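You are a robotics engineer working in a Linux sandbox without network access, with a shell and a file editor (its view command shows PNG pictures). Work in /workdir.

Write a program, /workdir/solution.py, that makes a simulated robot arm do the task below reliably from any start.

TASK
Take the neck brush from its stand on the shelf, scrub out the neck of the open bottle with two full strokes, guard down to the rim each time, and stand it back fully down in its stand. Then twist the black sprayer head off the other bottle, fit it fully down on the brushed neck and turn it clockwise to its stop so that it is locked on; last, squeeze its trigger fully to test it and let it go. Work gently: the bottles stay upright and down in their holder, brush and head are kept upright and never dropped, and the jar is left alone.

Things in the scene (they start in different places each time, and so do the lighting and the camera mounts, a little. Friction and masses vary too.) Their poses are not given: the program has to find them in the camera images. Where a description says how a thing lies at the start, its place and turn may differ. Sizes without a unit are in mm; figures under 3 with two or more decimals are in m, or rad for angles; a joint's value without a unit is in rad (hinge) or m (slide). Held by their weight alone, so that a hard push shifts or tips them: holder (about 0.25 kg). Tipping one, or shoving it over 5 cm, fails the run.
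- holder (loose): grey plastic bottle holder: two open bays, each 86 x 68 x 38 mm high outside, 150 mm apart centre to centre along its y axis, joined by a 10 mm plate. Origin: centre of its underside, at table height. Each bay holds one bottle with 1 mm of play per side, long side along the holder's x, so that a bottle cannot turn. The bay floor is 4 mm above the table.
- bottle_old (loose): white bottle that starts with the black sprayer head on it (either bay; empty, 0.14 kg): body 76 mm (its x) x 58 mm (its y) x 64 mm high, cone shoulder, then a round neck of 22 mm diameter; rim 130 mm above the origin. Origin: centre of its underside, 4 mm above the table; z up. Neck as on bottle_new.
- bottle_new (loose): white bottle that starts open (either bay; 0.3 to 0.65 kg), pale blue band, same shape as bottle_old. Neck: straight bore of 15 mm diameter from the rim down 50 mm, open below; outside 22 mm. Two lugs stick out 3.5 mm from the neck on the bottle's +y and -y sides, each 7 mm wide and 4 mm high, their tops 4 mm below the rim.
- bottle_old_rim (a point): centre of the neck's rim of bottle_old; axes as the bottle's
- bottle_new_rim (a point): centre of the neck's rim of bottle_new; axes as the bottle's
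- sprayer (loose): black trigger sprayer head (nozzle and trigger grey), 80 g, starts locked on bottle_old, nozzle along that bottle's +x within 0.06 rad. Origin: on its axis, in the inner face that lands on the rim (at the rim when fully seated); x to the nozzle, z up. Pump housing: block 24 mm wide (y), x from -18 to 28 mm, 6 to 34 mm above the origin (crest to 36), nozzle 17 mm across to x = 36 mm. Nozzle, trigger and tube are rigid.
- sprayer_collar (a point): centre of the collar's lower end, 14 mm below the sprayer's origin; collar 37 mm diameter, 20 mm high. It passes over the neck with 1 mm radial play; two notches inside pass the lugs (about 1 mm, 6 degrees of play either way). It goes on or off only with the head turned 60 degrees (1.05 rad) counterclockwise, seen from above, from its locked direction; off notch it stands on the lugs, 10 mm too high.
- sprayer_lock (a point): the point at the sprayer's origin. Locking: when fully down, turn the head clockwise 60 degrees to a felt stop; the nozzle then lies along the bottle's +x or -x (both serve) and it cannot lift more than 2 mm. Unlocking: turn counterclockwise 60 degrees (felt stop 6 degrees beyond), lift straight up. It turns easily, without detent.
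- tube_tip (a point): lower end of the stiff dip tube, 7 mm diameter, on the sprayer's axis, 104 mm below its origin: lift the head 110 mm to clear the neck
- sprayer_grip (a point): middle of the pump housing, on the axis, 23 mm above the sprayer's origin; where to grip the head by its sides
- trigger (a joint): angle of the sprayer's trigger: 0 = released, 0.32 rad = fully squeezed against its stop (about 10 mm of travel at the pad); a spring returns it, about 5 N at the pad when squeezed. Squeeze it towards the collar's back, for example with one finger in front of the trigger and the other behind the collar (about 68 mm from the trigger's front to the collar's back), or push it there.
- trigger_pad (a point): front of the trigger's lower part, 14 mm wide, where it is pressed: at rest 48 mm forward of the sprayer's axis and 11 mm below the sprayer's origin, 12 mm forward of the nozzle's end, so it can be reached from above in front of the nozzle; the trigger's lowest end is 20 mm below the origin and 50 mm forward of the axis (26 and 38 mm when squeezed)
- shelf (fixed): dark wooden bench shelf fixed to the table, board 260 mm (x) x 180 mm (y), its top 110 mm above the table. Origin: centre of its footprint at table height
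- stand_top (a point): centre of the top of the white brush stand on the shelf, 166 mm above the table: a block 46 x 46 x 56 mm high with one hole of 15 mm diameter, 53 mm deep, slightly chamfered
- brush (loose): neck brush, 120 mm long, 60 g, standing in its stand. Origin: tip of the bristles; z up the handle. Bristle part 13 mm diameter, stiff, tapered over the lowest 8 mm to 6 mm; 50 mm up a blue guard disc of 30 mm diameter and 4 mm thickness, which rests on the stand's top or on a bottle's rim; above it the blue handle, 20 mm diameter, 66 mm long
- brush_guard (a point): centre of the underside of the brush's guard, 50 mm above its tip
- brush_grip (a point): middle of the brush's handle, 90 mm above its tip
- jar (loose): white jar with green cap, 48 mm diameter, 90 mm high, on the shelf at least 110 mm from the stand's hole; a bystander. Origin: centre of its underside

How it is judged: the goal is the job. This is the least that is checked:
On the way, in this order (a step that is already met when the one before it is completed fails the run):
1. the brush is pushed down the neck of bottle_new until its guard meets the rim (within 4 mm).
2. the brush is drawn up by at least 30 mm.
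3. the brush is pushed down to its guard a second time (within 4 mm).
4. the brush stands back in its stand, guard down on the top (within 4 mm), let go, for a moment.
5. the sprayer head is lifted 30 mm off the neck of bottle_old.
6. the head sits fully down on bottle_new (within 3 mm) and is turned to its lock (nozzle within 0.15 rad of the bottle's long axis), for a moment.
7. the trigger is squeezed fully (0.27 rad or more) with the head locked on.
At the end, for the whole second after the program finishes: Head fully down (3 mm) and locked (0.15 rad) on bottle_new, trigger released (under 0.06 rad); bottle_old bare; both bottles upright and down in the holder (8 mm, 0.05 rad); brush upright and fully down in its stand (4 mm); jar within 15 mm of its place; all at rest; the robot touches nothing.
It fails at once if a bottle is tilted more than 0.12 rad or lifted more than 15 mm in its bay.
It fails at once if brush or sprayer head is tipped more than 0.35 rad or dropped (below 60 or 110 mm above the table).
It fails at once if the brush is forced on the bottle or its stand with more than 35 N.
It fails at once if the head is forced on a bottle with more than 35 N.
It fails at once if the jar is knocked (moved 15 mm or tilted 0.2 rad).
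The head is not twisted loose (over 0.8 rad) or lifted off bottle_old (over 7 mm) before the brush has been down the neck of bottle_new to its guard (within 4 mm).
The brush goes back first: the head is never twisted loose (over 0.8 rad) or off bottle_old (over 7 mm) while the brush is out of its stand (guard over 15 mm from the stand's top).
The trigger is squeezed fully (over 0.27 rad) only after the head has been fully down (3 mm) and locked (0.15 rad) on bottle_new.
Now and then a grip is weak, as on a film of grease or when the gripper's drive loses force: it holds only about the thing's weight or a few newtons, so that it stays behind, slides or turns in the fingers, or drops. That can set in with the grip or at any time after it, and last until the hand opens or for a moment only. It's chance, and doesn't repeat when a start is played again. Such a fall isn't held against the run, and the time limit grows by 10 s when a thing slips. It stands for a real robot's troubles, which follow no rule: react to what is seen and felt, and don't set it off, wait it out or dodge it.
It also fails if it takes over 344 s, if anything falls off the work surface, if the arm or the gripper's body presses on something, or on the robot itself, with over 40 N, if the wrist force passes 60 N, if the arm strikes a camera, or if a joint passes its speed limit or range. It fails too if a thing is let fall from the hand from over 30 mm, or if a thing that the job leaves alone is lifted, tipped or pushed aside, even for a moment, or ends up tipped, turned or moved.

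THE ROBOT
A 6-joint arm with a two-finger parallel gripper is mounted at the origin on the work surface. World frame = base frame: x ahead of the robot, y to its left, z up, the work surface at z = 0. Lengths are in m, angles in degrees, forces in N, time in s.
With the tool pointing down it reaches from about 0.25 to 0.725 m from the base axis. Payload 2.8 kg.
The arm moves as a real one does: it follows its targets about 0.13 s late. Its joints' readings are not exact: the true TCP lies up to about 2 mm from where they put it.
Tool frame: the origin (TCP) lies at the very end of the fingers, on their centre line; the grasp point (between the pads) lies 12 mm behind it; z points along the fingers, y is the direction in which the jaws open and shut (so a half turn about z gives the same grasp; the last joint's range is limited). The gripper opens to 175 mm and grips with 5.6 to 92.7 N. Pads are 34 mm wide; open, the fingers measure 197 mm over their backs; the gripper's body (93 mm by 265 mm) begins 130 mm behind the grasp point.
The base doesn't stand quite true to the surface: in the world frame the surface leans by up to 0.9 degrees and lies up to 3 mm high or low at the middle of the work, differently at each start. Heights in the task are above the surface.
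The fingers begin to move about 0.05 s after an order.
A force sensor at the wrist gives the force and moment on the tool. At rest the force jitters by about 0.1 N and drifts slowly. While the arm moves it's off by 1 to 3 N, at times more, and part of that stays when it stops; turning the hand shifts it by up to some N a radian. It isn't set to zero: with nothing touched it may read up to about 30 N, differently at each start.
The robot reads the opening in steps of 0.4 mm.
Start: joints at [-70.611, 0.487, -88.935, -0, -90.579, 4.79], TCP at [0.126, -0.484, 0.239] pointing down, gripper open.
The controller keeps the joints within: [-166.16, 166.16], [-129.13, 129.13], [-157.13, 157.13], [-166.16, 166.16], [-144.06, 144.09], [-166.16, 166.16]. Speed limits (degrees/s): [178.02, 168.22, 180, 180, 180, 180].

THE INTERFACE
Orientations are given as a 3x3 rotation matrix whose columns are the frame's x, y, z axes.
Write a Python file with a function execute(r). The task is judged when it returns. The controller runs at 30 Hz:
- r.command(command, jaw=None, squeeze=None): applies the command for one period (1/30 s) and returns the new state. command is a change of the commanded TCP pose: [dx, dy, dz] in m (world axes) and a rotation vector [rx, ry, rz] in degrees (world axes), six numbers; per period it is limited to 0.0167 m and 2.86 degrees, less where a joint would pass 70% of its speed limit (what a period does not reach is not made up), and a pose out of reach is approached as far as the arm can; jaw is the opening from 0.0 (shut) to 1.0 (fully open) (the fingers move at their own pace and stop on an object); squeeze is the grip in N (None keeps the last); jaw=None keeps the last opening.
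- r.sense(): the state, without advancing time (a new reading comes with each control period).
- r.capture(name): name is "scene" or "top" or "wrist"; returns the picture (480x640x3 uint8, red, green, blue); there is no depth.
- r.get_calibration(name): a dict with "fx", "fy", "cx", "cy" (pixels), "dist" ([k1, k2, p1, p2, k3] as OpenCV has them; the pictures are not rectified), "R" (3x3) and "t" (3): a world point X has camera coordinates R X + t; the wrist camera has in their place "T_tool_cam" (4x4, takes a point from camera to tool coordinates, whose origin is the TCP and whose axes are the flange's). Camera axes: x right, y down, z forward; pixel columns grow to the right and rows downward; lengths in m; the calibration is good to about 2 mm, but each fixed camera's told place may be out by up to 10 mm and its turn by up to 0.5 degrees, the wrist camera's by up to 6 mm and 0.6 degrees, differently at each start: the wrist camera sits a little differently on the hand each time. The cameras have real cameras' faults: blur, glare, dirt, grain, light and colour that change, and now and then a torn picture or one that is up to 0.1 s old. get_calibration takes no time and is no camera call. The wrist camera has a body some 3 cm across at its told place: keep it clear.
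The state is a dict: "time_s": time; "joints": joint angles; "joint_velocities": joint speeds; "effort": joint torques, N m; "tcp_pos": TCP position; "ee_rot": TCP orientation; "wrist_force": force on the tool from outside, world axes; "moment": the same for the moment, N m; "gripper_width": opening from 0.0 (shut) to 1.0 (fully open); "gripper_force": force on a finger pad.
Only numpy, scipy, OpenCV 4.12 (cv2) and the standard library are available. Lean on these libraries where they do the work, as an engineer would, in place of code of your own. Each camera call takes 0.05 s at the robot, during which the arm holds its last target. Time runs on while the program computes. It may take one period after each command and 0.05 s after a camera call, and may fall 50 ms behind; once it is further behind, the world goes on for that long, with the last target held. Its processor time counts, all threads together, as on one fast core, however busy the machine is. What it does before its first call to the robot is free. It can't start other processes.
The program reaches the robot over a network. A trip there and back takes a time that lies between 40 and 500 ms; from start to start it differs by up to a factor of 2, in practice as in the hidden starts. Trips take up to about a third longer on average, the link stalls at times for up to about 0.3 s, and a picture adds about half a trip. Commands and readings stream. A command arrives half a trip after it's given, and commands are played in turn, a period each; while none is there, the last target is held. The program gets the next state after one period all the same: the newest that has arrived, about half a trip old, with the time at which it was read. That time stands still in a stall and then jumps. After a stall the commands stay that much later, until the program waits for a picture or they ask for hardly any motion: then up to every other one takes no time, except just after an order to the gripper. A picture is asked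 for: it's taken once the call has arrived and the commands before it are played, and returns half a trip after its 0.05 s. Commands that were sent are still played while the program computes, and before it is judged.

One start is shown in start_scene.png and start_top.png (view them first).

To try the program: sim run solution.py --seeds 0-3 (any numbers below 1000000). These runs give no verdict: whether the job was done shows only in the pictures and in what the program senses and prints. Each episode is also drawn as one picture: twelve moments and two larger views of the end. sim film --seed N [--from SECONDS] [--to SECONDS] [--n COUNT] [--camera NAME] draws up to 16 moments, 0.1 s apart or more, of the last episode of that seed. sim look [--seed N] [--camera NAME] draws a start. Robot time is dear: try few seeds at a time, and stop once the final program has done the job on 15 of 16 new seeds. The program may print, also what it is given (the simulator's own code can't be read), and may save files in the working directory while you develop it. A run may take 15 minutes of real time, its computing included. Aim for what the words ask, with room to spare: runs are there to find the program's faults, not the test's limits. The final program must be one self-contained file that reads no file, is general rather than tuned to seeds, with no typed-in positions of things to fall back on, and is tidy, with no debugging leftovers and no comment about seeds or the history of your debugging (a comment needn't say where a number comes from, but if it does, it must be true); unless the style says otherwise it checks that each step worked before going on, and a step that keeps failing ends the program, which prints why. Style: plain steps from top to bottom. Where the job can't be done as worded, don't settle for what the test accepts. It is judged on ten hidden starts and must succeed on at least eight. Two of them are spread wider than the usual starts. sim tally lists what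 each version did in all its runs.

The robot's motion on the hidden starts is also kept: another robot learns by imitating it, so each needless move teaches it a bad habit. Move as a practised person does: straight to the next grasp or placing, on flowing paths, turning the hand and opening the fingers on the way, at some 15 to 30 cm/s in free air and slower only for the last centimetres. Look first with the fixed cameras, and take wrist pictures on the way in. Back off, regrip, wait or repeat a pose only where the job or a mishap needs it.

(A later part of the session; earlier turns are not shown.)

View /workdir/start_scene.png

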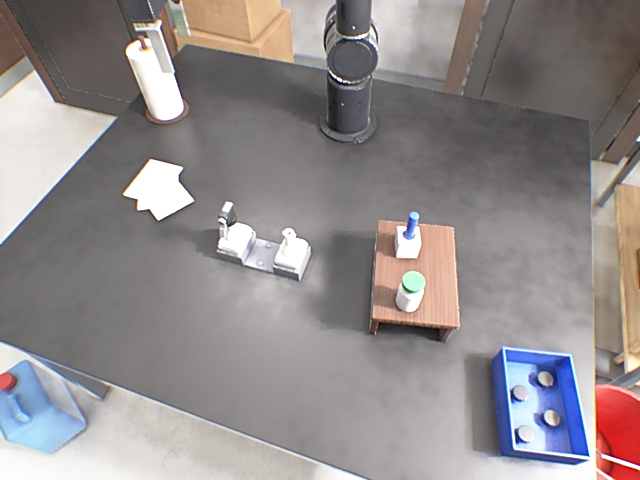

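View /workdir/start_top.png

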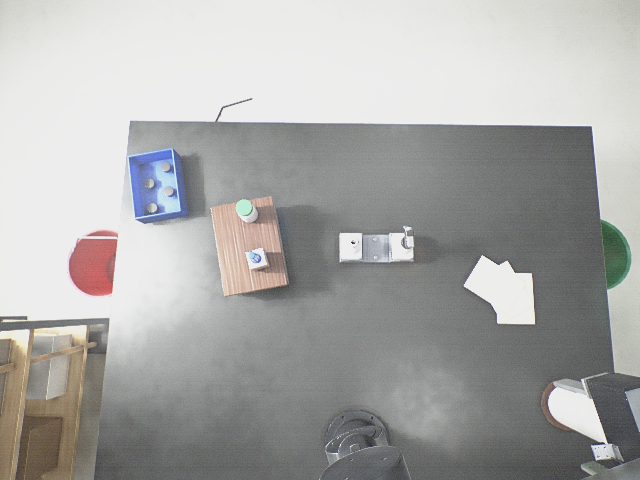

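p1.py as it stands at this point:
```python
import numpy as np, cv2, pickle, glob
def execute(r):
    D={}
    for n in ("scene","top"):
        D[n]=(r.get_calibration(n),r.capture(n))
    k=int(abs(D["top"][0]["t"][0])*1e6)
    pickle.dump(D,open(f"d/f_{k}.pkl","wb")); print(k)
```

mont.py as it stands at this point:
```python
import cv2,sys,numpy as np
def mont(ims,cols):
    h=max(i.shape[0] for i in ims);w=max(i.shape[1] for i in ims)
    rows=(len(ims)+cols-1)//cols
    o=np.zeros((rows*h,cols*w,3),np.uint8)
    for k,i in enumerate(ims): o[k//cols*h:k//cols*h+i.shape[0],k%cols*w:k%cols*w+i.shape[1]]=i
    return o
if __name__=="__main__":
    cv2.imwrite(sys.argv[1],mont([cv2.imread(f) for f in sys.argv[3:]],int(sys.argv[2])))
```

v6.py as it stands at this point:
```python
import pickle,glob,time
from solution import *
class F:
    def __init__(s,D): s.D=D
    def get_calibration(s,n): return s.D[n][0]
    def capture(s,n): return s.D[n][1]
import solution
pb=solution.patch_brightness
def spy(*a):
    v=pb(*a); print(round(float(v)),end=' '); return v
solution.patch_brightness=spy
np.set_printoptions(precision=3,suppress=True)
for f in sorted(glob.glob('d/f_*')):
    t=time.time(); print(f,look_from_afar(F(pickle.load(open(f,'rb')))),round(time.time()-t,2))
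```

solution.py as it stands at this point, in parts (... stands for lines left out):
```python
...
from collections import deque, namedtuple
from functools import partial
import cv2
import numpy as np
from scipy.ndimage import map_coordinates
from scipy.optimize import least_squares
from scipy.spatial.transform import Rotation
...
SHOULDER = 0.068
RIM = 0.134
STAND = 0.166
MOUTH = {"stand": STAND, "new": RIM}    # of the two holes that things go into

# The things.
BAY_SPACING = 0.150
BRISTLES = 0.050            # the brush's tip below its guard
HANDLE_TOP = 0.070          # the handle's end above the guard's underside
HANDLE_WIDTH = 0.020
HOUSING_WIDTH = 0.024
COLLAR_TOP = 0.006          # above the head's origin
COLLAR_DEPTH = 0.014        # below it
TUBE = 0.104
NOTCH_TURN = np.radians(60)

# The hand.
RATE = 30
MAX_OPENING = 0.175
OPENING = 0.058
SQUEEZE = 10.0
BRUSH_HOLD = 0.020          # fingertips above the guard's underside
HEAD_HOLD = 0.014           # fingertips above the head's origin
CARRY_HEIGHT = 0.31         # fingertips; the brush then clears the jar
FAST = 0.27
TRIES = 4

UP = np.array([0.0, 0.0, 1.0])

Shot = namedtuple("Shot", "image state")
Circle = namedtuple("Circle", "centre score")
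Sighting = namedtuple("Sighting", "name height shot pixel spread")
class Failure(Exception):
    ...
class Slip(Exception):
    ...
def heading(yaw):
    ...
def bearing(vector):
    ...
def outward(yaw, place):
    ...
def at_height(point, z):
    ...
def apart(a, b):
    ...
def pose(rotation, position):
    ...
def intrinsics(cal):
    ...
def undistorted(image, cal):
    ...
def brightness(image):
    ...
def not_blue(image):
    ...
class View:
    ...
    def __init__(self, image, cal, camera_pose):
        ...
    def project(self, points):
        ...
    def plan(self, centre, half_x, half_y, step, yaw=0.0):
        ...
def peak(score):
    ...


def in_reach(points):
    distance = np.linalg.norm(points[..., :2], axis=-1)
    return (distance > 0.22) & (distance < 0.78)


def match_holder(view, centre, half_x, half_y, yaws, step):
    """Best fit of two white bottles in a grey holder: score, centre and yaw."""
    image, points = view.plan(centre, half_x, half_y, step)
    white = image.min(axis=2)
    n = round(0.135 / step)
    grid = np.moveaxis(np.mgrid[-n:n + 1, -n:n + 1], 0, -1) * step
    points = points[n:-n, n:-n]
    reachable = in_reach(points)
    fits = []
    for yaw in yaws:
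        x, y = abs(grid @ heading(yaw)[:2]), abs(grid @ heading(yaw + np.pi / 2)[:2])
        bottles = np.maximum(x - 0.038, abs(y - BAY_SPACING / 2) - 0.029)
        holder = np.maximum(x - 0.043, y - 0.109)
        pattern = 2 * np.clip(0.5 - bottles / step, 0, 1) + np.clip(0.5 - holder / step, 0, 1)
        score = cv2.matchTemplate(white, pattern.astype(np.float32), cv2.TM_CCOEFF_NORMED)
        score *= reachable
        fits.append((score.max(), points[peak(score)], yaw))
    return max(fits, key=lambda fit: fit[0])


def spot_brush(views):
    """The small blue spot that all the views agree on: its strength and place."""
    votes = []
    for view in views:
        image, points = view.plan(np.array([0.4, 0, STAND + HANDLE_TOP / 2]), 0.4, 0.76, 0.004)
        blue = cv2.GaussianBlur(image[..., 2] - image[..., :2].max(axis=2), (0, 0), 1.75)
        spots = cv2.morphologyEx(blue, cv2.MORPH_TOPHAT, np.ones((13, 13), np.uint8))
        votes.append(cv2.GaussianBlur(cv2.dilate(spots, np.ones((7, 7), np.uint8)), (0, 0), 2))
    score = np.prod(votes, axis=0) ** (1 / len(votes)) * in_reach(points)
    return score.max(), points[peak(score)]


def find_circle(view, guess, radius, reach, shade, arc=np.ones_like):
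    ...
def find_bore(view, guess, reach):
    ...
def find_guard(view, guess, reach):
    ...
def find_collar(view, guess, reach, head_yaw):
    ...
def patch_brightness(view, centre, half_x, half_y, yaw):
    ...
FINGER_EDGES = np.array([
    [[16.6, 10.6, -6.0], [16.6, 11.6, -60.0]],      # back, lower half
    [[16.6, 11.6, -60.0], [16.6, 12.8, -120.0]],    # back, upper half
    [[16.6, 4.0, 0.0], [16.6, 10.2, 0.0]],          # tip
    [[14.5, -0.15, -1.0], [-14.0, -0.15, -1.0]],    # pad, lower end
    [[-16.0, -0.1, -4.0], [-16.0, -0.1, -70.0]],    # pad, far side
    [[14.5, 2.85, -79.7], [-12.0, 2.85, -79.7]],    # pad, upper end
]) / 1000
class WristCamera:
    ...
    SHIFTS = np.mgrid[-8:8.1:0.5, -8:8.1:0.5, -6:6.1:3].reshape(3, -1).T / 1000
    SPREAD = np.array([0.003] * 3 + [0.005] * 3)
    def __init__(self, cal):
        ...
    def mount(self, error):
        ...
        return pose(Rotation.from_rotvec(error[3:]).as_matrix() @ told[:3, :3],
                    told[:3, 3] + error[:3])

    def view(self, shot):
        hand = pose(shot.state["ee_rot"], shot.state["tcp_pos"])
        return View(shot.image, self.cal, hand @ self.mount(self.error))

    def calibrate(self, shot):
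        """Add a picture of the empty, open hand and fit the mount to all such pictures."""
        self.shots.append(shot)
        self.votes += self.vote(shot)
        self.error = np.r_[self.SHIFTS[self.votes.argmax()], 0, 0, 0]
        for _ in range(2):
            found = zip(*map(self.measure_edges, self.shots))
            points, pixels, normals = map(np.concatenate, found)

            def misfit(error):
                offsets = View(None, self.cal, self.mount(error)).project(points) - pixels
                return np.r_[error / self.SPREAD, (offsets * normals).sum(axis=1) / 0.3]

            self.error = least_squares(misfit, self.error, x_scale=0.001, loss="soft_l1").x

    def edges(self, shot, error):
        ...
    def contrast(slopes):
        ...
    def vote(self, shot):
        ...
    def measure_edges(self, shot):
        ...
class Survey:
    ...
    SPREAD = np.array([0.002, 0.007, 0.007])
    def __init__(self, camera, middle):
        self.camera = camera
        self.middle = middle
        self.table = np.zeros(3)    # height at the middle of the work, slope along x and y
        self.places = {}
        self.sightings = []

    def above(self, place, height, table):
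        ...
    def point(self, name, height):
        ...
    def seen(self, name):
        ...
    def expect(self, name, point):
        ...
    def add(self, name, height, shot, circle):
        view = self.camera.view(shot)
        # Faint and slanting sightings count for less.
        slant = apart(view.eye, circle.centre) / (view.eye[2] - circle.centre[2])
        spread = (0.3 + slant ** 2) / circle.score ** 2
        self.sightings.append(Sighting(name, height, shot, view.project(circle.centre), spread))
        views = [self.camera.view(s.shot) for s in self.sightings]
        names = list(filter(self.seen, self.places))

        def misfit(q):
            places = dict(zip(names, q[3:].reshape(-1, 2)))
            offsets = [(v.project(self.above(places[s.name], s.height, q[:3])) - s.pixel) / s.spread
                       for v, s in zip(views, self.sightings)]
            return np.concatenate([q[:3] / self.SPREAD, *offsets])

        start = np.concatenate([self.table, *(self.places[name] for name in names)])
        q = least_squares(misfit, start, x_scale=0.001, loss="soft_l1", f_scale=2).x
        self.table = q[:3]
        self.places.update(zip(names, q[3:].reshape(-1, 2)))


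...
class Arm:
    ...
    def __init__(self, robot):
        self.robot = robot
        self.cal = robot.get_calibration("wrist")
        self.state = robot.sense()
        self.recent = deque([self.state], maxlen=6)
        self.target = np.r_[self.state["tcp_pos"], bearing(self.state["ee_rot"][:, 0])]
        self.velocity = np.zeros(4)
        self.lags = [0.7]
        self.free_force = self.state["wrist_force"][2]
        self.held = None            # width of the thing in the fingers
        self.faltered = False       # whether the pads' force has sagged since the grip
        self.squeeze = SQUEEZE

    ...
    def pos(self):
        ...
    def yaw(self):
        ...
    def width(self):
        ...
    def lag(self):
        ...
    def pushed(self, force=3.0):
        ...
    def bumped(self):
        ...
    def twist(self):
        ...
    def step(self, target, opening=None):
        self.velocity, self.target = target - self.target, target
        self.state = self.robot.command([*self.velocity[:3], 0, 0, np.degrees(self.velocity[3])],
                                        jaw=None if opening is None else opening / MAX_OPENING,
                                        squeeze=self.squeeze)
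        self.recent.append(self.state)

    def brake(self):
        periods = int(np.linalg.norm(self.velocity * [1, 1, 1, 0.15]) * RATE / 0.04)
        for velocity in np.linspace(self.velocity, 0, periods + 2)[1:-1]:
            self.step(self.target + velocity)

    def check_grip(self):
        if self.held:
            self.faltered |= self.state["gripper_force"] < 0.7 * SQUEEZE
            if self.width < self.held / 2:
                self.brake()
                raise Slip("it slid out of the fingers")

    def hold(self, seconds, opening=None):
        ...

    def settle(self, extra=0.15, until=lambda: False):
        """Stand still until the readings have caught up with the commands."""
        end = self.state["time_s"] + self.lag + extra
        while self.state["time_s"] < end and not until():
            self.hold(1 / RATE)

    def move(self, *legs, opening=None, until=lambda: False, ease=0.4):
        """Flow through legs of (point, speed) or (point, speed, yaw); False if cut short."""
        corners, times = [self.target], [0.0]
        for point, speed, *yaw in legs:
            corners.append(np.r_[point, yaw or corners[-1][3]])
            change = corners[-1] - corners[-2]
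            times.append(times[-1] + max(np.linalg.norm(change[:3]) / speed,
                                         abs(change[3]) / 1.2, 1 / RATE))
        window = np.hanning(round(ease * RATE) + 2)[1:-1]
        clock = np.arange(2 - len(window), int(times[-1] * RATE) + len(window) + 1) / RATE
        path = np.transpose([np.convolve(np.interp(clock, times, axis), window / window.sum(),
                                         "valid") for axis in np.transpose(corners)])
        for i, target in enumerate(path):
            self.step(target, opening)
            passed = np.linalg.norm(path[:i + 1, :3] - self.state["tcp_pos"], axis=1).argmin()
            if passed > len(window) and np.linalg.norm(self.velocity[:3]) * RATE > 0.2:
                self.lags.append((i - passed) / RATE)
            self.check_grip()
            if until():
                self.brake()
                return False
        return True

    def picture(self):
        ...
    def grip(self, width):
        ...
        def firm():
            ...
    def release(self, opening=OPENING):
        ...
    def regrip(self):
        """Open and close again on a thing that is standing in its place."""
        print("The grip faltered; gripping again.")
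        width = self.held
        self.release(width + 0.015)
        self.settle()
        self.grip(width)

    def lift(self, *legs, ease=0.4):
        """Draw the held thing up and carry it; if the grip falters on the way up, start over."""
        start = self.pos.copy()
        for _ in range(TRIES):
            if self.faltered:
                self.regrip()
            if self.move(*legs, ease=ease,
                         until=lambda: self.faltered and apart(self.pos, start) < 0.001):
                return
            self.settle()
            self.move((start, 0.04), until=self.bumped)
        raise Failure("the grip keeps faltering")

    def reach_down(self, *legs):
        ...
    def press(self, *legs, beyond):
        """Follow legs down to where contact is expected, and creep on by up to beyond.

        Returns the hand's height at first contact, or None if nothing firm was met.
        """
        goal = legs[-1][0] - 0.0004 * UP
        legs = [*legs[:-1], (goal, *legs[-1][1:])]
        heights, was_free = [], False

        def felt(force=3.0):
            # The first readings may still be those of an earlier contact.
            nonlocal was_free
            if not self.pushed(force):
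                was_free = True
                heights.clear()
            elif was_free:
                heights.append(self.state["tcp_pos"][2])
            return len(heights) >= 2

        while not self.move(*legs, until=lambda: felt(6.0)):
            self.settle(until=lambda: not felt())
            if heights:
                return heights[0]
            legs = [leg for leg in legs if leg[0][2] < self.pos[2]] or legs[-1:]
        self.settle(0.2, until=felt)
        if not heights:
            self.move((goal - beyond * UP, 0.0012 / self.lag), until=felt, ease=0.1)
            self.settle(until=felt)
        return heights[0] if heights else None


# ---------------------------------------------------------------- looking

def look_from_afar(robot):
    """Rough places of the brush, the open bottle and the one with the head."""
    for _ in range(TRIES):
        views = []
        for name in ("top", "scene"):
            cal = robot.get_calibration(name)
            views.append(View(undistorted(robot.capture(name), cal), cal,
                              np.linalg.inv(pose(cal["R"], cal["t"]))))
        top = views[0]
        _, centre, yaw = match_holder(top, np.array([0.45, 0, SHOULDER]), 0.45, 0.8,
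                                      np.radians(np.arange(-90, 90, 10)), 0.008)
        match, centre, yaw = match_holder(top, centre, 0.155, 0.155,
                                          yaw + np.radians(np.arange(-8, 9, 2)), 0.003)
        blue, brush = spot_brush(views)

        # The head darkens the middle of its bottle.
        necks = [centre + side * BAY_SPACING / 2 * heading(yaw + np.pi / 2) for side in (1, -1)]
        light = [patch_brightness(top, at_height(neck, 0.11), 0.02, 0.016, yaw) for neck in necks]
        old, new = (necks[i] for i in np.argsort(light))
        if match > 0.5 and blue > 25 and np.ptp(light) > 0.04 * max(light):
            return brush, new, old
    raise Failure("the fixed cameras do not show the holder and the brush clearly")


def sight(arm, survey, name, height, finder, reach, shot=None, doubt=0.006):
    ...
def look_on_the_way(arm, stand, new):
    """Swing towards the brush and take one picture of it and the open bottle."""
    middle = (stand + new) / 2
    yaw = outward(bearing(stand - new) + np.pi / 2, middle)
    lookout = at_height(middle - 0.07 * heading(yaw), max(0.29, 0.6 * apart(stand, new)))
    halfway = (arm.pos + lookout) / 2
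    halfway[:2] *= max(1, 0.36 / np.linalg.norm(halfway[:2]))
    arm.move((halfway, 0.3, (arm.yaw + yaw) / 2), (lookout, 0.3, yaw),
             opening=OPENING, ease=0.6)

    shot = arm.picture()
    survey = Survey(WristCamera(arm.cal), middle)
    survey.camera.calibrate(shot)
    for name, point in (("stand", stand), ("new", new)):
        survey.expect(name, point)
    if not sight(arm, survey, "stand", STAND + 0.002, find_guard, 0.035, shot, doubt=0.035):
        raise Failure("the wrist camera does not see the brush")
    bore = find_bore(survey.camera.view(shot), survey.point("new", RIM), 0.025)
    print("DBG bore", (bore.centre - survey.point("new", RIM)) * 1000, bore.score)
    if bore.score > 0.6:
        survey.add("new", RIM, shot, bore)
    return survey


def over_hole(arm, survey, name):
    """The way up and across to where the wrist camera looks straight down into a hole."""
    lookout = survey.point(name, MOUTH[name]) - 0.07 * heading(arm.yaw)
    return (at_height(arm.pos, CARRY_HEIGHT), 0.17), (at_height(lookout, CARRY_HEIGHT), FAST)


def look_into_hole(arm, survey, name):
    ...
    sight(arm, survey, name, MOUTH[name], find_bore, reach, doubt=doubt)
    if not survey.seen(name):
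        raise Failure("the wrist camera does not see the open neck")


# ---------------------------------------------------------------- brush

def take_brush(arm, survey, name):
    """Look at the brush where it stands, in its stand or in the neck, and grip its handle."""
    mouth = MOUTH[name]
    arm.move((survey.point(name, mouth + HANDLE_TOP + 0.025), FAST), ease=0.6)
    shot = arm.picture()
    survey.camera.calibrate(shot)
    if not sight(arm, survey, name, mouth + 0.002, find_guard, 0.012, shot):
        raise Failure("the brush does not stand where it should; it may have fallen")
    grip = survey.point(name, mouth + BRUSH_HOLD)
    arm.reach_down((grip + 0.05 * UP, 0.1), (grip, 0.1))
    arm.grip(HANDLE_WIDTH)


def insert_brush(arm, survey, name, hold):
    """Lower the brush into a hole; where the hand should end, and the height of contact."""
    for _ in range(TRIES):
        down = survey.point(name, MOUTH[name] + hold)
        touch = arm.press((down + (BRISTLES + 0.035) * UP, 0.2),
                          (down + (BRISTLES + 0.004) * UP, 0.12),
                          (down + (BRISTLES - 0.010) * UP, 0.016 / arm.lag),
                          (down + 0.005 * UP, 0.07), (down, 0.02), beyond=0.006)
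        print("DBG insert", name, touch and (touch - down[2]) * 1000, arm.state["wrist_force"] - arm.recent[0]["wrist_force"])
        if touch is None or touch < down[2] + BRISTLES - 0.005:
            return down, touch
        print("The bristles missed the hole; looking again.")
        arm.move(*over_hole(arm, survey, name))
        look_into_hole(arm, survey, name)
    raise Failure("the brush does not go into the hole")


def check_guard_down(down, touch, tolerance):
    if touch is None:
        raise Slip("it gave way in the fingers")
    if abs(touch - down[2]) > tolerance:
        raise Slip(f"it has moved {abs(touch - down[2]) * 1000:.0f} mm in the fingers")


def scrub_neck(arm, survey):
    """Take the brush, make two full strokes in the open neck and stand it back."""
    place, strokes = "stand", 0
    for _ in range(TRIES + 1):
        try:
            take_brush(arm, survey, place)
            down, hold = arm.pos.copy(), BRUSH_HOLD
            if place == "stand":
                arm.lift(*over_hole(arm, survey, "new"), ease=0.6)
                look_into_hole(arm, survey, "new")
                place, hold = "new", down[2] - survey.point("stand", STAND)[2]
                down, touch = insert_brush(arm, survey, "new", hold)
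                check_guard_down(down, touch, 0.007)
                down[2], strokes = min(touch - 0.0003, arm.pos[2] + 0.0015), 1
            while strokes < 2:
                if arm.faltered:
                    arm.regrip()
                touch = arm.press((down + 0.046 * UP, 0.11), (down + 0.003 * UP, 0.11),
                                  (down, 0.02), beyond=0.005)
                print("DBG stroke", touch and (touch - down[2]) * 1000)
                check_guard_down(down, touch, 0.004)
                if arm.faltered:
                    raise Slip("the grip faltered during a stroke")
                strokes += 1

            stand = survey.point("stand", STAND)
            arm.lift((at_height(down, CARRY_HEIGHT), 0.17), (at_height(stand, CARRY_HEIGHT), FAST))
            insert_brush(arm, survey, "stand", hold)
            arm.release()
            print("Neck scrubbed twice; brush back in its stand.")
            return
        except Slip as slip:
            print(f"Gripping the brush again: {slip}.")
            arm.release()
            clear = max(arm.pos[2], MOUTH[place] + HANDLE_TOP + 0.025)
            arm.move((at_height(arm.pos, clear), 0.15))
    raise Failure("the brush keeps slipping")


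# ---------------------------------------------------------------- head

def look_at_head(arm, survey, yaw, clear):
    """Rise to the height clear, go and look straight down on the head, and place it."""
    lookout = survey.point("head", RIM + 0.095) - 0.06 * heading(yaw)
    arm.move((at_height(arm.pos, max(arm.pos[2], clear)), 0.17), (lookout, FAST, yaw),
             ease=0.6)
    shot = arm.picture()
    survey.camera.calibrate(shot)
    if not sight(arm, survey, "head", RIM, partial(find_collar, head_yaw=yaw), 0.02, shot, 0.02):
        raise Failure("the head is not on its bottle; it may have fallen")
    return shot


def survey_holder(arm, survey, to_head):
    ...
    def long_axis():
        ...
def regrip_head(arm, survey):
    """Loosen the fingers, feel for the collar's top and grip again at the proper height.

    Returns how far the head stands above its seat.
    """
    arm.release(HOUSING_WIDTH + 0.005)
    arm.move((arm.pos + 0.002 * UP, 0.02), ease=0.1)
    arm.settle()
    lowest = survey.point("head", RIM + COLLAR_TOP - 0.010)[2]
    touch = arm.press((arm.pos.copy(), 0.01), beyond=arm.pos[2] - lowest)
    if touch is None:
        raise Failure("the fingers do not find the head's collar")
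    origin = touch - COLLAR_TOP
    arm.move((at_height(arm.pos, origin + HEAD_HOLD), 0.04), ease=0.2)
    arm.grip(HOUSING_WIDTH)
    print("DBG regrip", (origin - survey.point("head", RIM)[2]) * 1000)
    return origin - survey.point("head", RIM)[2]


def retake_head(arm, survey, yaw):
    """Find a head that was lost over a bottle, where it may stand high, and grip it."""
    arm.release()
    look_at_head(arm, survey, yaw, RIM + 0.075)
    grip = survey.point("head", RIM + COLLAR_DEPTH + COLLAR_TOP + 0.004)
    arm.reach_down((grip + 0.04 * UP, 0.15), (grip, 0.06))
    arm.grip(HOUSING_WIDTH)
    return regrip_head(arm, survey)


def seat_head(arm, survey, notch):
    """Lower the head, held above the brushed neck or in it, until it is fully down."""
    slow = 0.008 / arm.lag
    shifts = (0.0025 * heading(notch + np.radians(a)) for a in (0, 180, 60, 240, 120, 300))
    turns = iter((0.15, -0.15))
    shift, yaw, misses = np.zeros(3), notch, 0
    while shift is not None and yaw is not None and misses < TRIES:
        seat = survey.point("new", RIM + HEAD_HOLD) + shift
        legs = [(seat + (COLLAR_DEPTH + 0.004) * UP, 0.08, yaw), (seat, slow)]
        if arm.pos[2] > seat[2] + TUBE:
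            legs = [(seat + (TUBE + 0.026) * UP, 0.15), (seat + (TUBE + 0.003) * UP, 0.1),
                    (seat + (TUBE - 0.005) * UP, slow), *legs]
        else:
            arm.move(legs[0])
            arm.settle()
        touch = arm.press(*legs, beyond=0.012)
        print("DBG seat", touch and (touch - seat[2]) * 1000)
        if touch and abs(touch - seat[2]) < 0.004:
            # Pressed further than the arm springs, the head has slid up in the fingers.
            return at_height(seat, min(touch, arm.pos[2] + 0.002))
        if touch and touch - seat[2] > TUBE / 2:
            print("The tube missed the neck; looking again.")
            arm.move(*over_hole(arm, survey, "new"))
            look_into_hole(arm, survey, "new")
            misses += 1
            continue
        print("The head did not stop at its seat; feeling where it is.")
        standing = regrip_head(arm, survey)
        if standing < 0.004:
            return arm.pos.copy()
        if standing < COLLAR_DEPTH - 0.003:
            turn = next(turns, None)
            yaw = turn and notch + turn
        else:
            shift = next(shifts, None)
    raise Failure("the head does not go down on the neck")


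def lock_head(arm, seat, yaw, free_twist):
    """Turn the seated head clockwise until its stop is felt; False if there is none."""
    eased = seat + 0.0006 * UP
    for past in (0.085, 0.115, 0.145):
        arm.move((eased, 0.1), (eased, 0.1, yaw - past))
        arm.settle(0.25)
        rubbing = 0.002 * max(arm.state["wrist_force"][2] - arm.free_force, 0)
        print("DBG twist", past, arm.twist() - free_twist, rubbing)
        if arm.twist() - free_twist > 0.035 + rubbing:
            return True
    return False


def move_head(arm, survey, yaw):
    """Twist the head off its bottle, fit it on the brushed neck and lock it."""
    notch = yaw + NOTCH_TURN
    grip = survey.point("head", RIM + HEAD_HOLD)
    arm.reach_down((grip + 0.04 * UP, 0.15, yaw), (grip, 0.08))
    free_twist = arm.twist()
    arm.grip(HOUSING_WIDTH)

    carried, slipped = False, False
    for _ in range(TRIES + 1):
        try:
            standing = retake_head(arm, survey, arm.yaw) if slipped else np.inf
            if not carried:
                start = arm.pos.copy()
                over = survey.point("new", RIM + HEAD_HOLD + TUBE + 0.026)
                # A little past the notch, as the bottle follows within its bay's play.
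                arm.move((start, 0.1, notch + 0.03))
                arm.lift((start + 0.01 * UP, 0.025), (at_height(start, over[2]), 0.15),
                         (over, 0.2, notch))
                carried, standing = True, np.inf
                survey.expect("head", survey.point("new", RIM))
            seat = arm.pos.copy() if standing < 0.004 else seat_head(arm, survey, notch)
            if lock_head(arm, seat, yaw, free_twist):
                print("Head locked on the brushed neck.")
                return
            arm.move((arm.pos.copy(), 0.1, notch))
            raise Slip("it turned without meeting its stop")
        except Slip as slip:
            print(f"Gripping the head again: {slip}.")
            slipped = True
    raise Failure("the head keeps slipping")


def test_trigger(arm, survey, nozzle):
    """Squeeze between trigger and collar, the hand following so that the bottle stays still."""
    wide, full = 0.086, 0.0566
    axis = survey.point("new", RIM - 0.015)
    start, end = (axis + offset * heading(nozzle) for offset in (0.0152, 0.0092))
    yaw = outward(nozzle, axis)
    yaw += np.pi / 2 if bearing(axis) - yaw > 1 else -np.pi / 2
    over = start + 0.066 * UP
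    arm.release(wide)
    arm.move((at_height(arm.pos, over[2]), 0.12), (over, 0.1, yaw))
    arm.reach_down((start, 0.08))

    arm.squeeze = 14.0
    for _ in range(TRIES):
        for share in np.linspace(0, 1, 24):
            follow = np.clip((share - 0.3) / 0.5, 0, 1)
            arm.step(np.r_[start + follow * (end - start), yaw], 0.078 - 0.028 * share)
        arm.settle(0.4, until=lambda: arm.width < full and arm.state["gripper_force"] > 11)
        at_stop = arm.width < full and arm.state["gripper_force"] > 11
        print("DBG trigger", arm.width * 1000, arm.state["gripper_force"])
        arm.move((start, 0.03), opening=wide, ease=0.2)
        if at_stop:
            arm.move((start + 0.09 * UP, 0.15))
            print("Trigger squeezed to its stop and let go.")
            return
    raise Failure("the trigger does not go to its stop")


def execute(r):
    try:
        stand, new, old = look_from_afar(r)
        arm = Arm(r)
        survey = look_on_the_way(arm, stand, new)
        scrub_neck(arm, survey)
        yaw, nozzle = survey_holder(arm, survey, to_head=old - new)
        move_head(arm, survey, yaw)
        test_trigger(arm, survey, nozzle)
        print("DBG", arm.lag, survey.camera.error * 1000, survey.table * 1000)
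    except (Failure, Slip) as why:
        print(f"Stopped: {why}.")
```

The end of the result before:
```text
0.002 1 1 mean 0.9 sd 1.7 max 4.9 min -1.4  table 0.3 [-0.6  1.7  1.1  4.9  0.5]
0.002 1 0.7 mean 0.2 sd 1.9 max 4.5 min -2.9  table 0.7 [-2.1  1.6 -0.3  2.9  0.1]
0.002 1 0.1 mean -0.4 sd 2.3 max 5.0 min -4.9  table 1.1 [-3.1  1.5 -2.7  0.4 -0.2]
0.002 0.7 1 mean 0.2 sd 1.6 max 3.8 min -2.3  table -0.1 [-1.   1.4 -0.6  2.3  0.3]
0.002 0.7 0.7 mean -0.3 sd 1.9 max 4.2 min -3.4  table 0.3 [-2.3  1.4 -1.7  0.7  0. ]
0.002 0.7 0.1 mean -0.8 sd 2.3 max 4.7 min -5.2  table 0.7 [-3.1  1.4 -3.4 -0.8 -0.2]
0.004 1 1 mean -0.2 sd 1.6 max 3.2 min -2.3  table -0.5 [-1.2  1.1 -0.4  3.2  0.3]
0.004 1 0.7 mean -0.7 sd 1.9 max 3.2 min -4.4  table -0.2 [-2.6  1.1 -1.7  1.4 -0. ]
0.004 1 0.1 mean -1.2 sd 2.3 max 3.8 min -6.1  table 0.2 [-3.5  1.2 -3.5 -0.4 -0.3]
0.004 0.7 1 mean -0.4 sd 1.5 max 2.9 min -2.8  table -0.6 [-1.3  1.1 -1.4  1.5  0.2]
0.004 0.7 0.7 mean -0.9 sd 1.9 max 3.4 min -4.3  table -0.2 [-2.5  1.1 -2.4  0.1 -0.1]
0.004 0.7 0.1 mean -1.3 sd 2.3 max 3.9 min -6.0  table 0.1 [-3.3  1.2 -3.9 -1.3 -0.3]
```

```bash
cd /workdir; cat > e2.py <<'E'
exec(open('ed.py').read())
rep("HANDLE_TOP = 0.070          # the handle's end above the guard's underside\n","GUARD_TOP = 0.004           # above the guard's underside\nHANDLE_TOP = 0.070          # likewise\n")
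rep("STAND + 0.002, find_guard","STAND + GUARD_TOP, find_guard")
# survey: felt height
rep('''        self.sightings = []
''','''        self.sightings = []
        self.drops = []             # felt heights of the stand's top above the open neck's rim
''')
between("        views = [self.camera.view(s.shot)","        start = np.concatenate([self.table",'''        self.fit()

    def add_drop(self, drop):
        self.drops.append(drop)
        self.fit()

    def fit(self):
        views = [self.camera.view(s.shot) for s in self.sightings]
        names = list(filter(self.seen, self.places))

        def misfit(q):
            table, places = q[:3], dict(zip(names, q[3:].reshape(-1, 2)))
            seen = [(v.project(self.above(places[s.name], s.height, table)) - s.pixel) / s.spread
                    for v, s in zip(views, self.sightings)]
            drop = STAND - RIM + table[1:] @ (self.places["stand"] - self.places["new"])
            return np.concatenate([table / self.SPREAD, np.subtract(self.drops, drop) / 0.001, *seen])

''')
rep('''    def calibrate(self, shot):''','''    def over(self, point, yaw, height):
        """Where the fingertips go, at a height, to put the camera straight above point."""
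        x, y = self.mount(self.error)[:2, 3]
        return at_height(point - x * heading(yaw) + y * heading(yaw + np.pi / 2), height)

    def calibrate(self, shot):''')
rep('''    lookout = survey.point(name, MOUTH[name]) - 0.07 * heading(arm.yaw)
    return (at_height(arm.pos, CARRY_HEIGHT), 0.17), (at_height(lookout, CARRY_HEIGHT), FAST)''','''    lookout = survey.camera.over(survey.point(name, MOUTH[name]), arm.yaw, CARRY_HEIGHT)
    return (at_height(arm.pos, CARRY_HEIGHT), 0.17), (lookout, FAST)''')
rep('''survey.point("head", RIM + 0.095) - 0.06 * heading(yaw)''','''survey.camera.over(survey.point("head", RIM), yaw, RIM + 0.095)''')
# flowing moves
rep('''        self.lags = [0.7]
''','''        self.trail = None           # end of a path that the next move is to flow on from
        self.lags = [0.7]
''')
rep('''    def brake(self):
''','''    def brake(self):
        self.trail = None
''')
rep("self.width < self.held / 2:\n                self.brake()","self.width < self.held - 0.0025:\n                self.brake()")
between('    def move(self','        for i, target in enumerate(path)','''    def move(self, *legs, opening=None, until=lambda: False, ease=0.4, stop=True):
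        """Flow through legs of (point, speed) or (point, speed, yaw); False if cut short.

        Corners, start and stop are rounded over ease seconds. Without stop, the next move
        must follow at once, with the same ease.
        """
        window = np.hanning(round(ease * RATE) + 2)[1:-1]
        trail = np.tile(self.target, (len(window) - 1, 1)) if self.trail is None else self.trail
        corners, times = [trail[-1]], [0.0]
        for point, speed, *yaw in legs:
            corners.append(np.r_[point, yaw or corners[-1][3]])
            change = corners[-1] - corners[-2]
            times.append(times[-1] + max(np.linalg.norm(change[:3]) / speed,
                                         abs(change[3]) / TURN_SPEED, 1 / RATE))
        periods = int(times[-1] * RATE) + (len(window) if stop else 1)
        line = np.r_[trail, np.transpose([np.interp(np.arange(1, periods + 1) / RATE, times, axis)
                                          for axis in np.transpose(corners)])]
        path = np.transpose([np.convolve(axis, window / window.sum(), "valid") for axis in line.T])
        self.trail = None if stop else line[1 - len(window):]
''')
rep("FAST = 0.27\n","FAST = 0.27                 # m/s in free air\nTURN_SPEED = 1.2            # rad/s\n")
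rep("def lift(self, *legs, ease=0.4):","def lift(self, *legs, **manner):")
rep('''self.move(*legs, ease=ease,
''','''self.move(*legs, **manner,
''')
rep("start = self.pos.copy()\n        for _ in range(TRIES):\n            if self.faltered","start = self.pos.copy()\n        for _ in range(TRIES):\n            if self.faltered")
between('def take_brush','def insert_brush','''def look_at_brush(arm, survey, name):
    """Hover over the brush where it stands, in its stand or in the neck, and place it."""
    arm.move((survey.point(name, MOUTH[name] + HANDLE_TOP + 0.025), FAST), ease=0.6)
    shot = arm.picture()
    survey.camera.calibrate(shot)
    if not sight(arm, survey, name, MOUTH[name] + GUARD_TOP, find_guard, 0.012, shot):
        raise Failure("the brush does not stand where it should; it may have fallen")


''')
between('def scrub_neck','        except Slip as slip:','''def scrub_neck(arm, survey):
    """Take the brush, make two full strokes in the open neck and stand it back."""
    place, strokes = "stand", 0
    for _ in range(TRIES + 1):
        try:
            look_at_brush(arm, survey, place)
            if place == "stand" and strokes == 2:
                return
            down, hold = survey.point(place, MOUTH[place] + BRUSH_HOLD), BRUSH_HOLD
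            arm.reach_down((down + 0.05 * UP, 0.1), (down, 0.1))
            arm.grip(HANDLE_WIDTH)

            if place == "stand":
                gripped = arm.state["tcp_pos"][2]
                arm.lift(*over_hole(arm, survey, "new"), ease=0.6)
                look_into_hole(arm, survey, "new")
                place, hold = "new", down[2] - survey.point("stand", STAND)[2]
                down, touch = insert_brush(arm, survey, "new", hold)
                check_guard_down(down, touch, 0.007)
                down[2], strokes = arm.resting_height(touch) - 0.0003, 1
                if not arm.faltered:
                    survey.add_drop(gripped - touch)
                hold = down[2] - survey.point("new", RIM)[2]
            while strokes < 2:
                arm.lift((down + 0.045 * UP, 0.11), stop=False)
                touch = arm.press((down + 0.003 * UP, 0.11), (down, 0.02), beyond=0.005)
                print("DBG stroke", touch and (touch - down[2]) * 1000)
                check_guard_down(down, touch, 0.004)
                if arm.faltered:
                    raise Slip("the grip faltered during a stroke")
                strokes += 1

            stand = survey.point("stand", STAND)
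            arm.lift((at_height(down, CARRY_HEIGHT), 0.17), (at_height(stand, CARRY_HEIGHT), FAST),
                     stop=False)
            place = "stand"
            insert_brush(arm, survey, "stand", hold)
            arm.release()
            return
''')
rep("        scrub_neck(arm, survey)\n",'        scrub_neck(arm, survey)\n        print("Neck scrubbed twice; brush back in its stand.")\n')
rep('''        return heights[0] if heights else None
''','''        return heights[0] if heights else None

    def resting_height(self, touch):
        """Where the hand rests after a press; beyond the arm's spring, the thing has slid."""
        return min(touch, self.pos[2] + 0.002)
''')
rep('''            # Pressed further than the arm springs, the head has slid up in the fingers.
            return at_height(seat, min(touch, arm.pos[2] + 0.002))''','''            return at_height(seat, arm.resting_height(touch) + 0.0005)''')
rep("    arm.grip(HOUSING_WIDTH)\n    print(\"DBG regrip","    arm.grip(HOUSING_WIDTH)\n    print(\"DBG regrip")
rep('''        if standing < 0.004:
            return arm.pos.copy()''','''        if standing < 0.004:
            return arm.pos.copy()''')
rep("    eased = seat + 0.0006 * UP\n","")
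rep("arm.move((eased, 0.1), (eased, 0.1, yaw - past))","arm.move((seat, 0.1), (seat, 0.1, yaw - past))")
rep('''    arm.grip(HOUSING_WIDTH)
    print("DBG regrip''','''    arm.grip(HOUSING_WIDTH)
    arm.move((arm.pos - 0.001 * UP, 0.02), ease=0.1)
    print("DBG regrip''')
rep('''legs = [(seat + (TUBE + 0.026) * UP, 0.15), (seat''','''legs = [(seat + (TUBE + 0.026) * UP, 0.15), (seat''')
between('def move_head','def test_trigger','''def move_head(arm, survey, yaw):
    """Twist the head off its bottle, fit it on the brushed neck and lock it."""
    notch = yaw + NOTCH_TURN
    grip = survey.point("head", RIM + HEAD_HOLD)
    arm.reach_down((grip + 0.04 * UP, 0.15, yaw), (grip, 0.08))
    free_twist = arm.twist()

    carried = False
    for attempt in range(TRIES + 1):
        try:
            if attempt == 0:
                arm.grip(HOUSING_WIDTH)
            seated = attempt > 0 and retake_head(arm, survey) < SEATED
            if not carried:
                start = arm.pos.copy()
                over = survey.point("new", RIM + HEAD_HOLD + TUBE + 0.026)
                # A little past the notch, as the bottle follows within its bay's play.
                arm.move((start, 0.1, notch + 0.03))
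                arm.lift((start + 0.01 * UP, 0.025), (at_height(start, over[2]), 0.15),
                         (over, 0.2, notch), stop=False)
                carried, seated = True, False
                survey.expect("head", survey.point("new", RIM))
            seat = arm.pos.copy() if seated else seat_head(arm, survey, notch)
            if lock_head(arm, seat, yaw, free_twist):
                return
            arm.move((seat, 0.1, notch))
            raise Slip("it turned without meeting its stop")
        except Slip as slip:
            print(f"Gripping the head again: {slip}.")
    raise Failure("the head keeps slipping")


''')
rep("        move_head(arm, survey, yaw)\n",'        move_head(arm, survey, yaw)\n        print("Head locked on the brushed neck.")\n')
rep("def retake_head(arm, survey, yaw):","def retake_head(arm, survey):")
rep("look_at_head(arm, survey, yaw, RIM + 0.075)","look_at_head(arm, survey, arm.yaw, RIM + 0.075)")
rep("standing < 0.004:","standing < SEATED:")
rep("abs(touch - seat[2]) < 0.004:","abs(touch - seat[2]) < SEATED:")
rep("NOTCH_TURN = np.radians(60)\n","NOTCH_TURN = np.radians(60)\nSEATED = 0.004              # felt this near its seat, the head is past the lugs and down\n")
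rep("(over, 0.1, yaw))","(over, 0.1, yaw), stop=False)")
rep('''            print("Trigger squeezed to its stop and let go.")
''','')
rep("        test_trigger(arm, survey, nozzle)\n",'        test_trigger(arm, survey, nozzle)\n        print("Trigger squeezed to its stop and let go.")\n')
save()
E
python3 e2.py && { sim run p1.py --seeds 100-139 >/dev/null; cat > v6.py <<'E'
import pickle,glob,time
from solution import *
from mont import mont
import solution as S
class F:
    def __init__(s,D): s.D=D
    def get_calibration(s,n): return s.D[n][0]
    def capture(s,n): return s.D[n][1]
log={}
def spy(n):
    f=getattr(S,n)
    def g(*a): v=f(*a); log.setdefault(n,[]).append(v); return v
    setattr(S,n,g)
for n in('patch_brightness','match_holder','spot_brush'): spy(n)
np.set_printoptions(precision=3,suppress=True); R=[];o=[]
for f in sorted(glob.glob('d/f_*')):
    log.clear(); D=pickle.load(open(f,'rb'))
    try: b,n,h=look_from_afar(F(D))
    except Failure: print('FAIL',f,log); continue
    l=log['patch_brightness']; R.append([log['match_holder'][1][0],log['spot_brush'][0][0],np.ptp(l)/max(l),np.degrees(log['match_holder'][1][2]),*b[:2],np.hypot(*b[:2]),*((n+h)/2)[:2],max(np.hypot(*n[:2]),np.hypot(*h[:2])),apart(b,n)])
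    c,im=D['top']; v=View(None,c,np.linalg.inv(pose(c['R'],c['t']))); im=im[...,::-1].copy()
    cv2.circle(im,tuple(v.project(b).astype(int)),10,(0,255,255),1); cv2.circle(im,tuple(v.project(n).astype(int)),20,(0,0,255),1); o.append(im[170:350,150:470])
R=np.array(R); print(len(R)); print(R.min(0)); print(R.max(0)); cv2.imwrite('m1.png',mont(o,7))
E
python3 v6.py; }
```

View /workdir/m1.png

```text
56
[  0.726  56.697   0.09  -18.      0.4     0.16    0.44    0.434  -0.206
   0.457   0.184]
[ 0.894 92.625  0.332 18.     0.648  0.46   0.694  0.655  0.061  0.676
  0.637]
```

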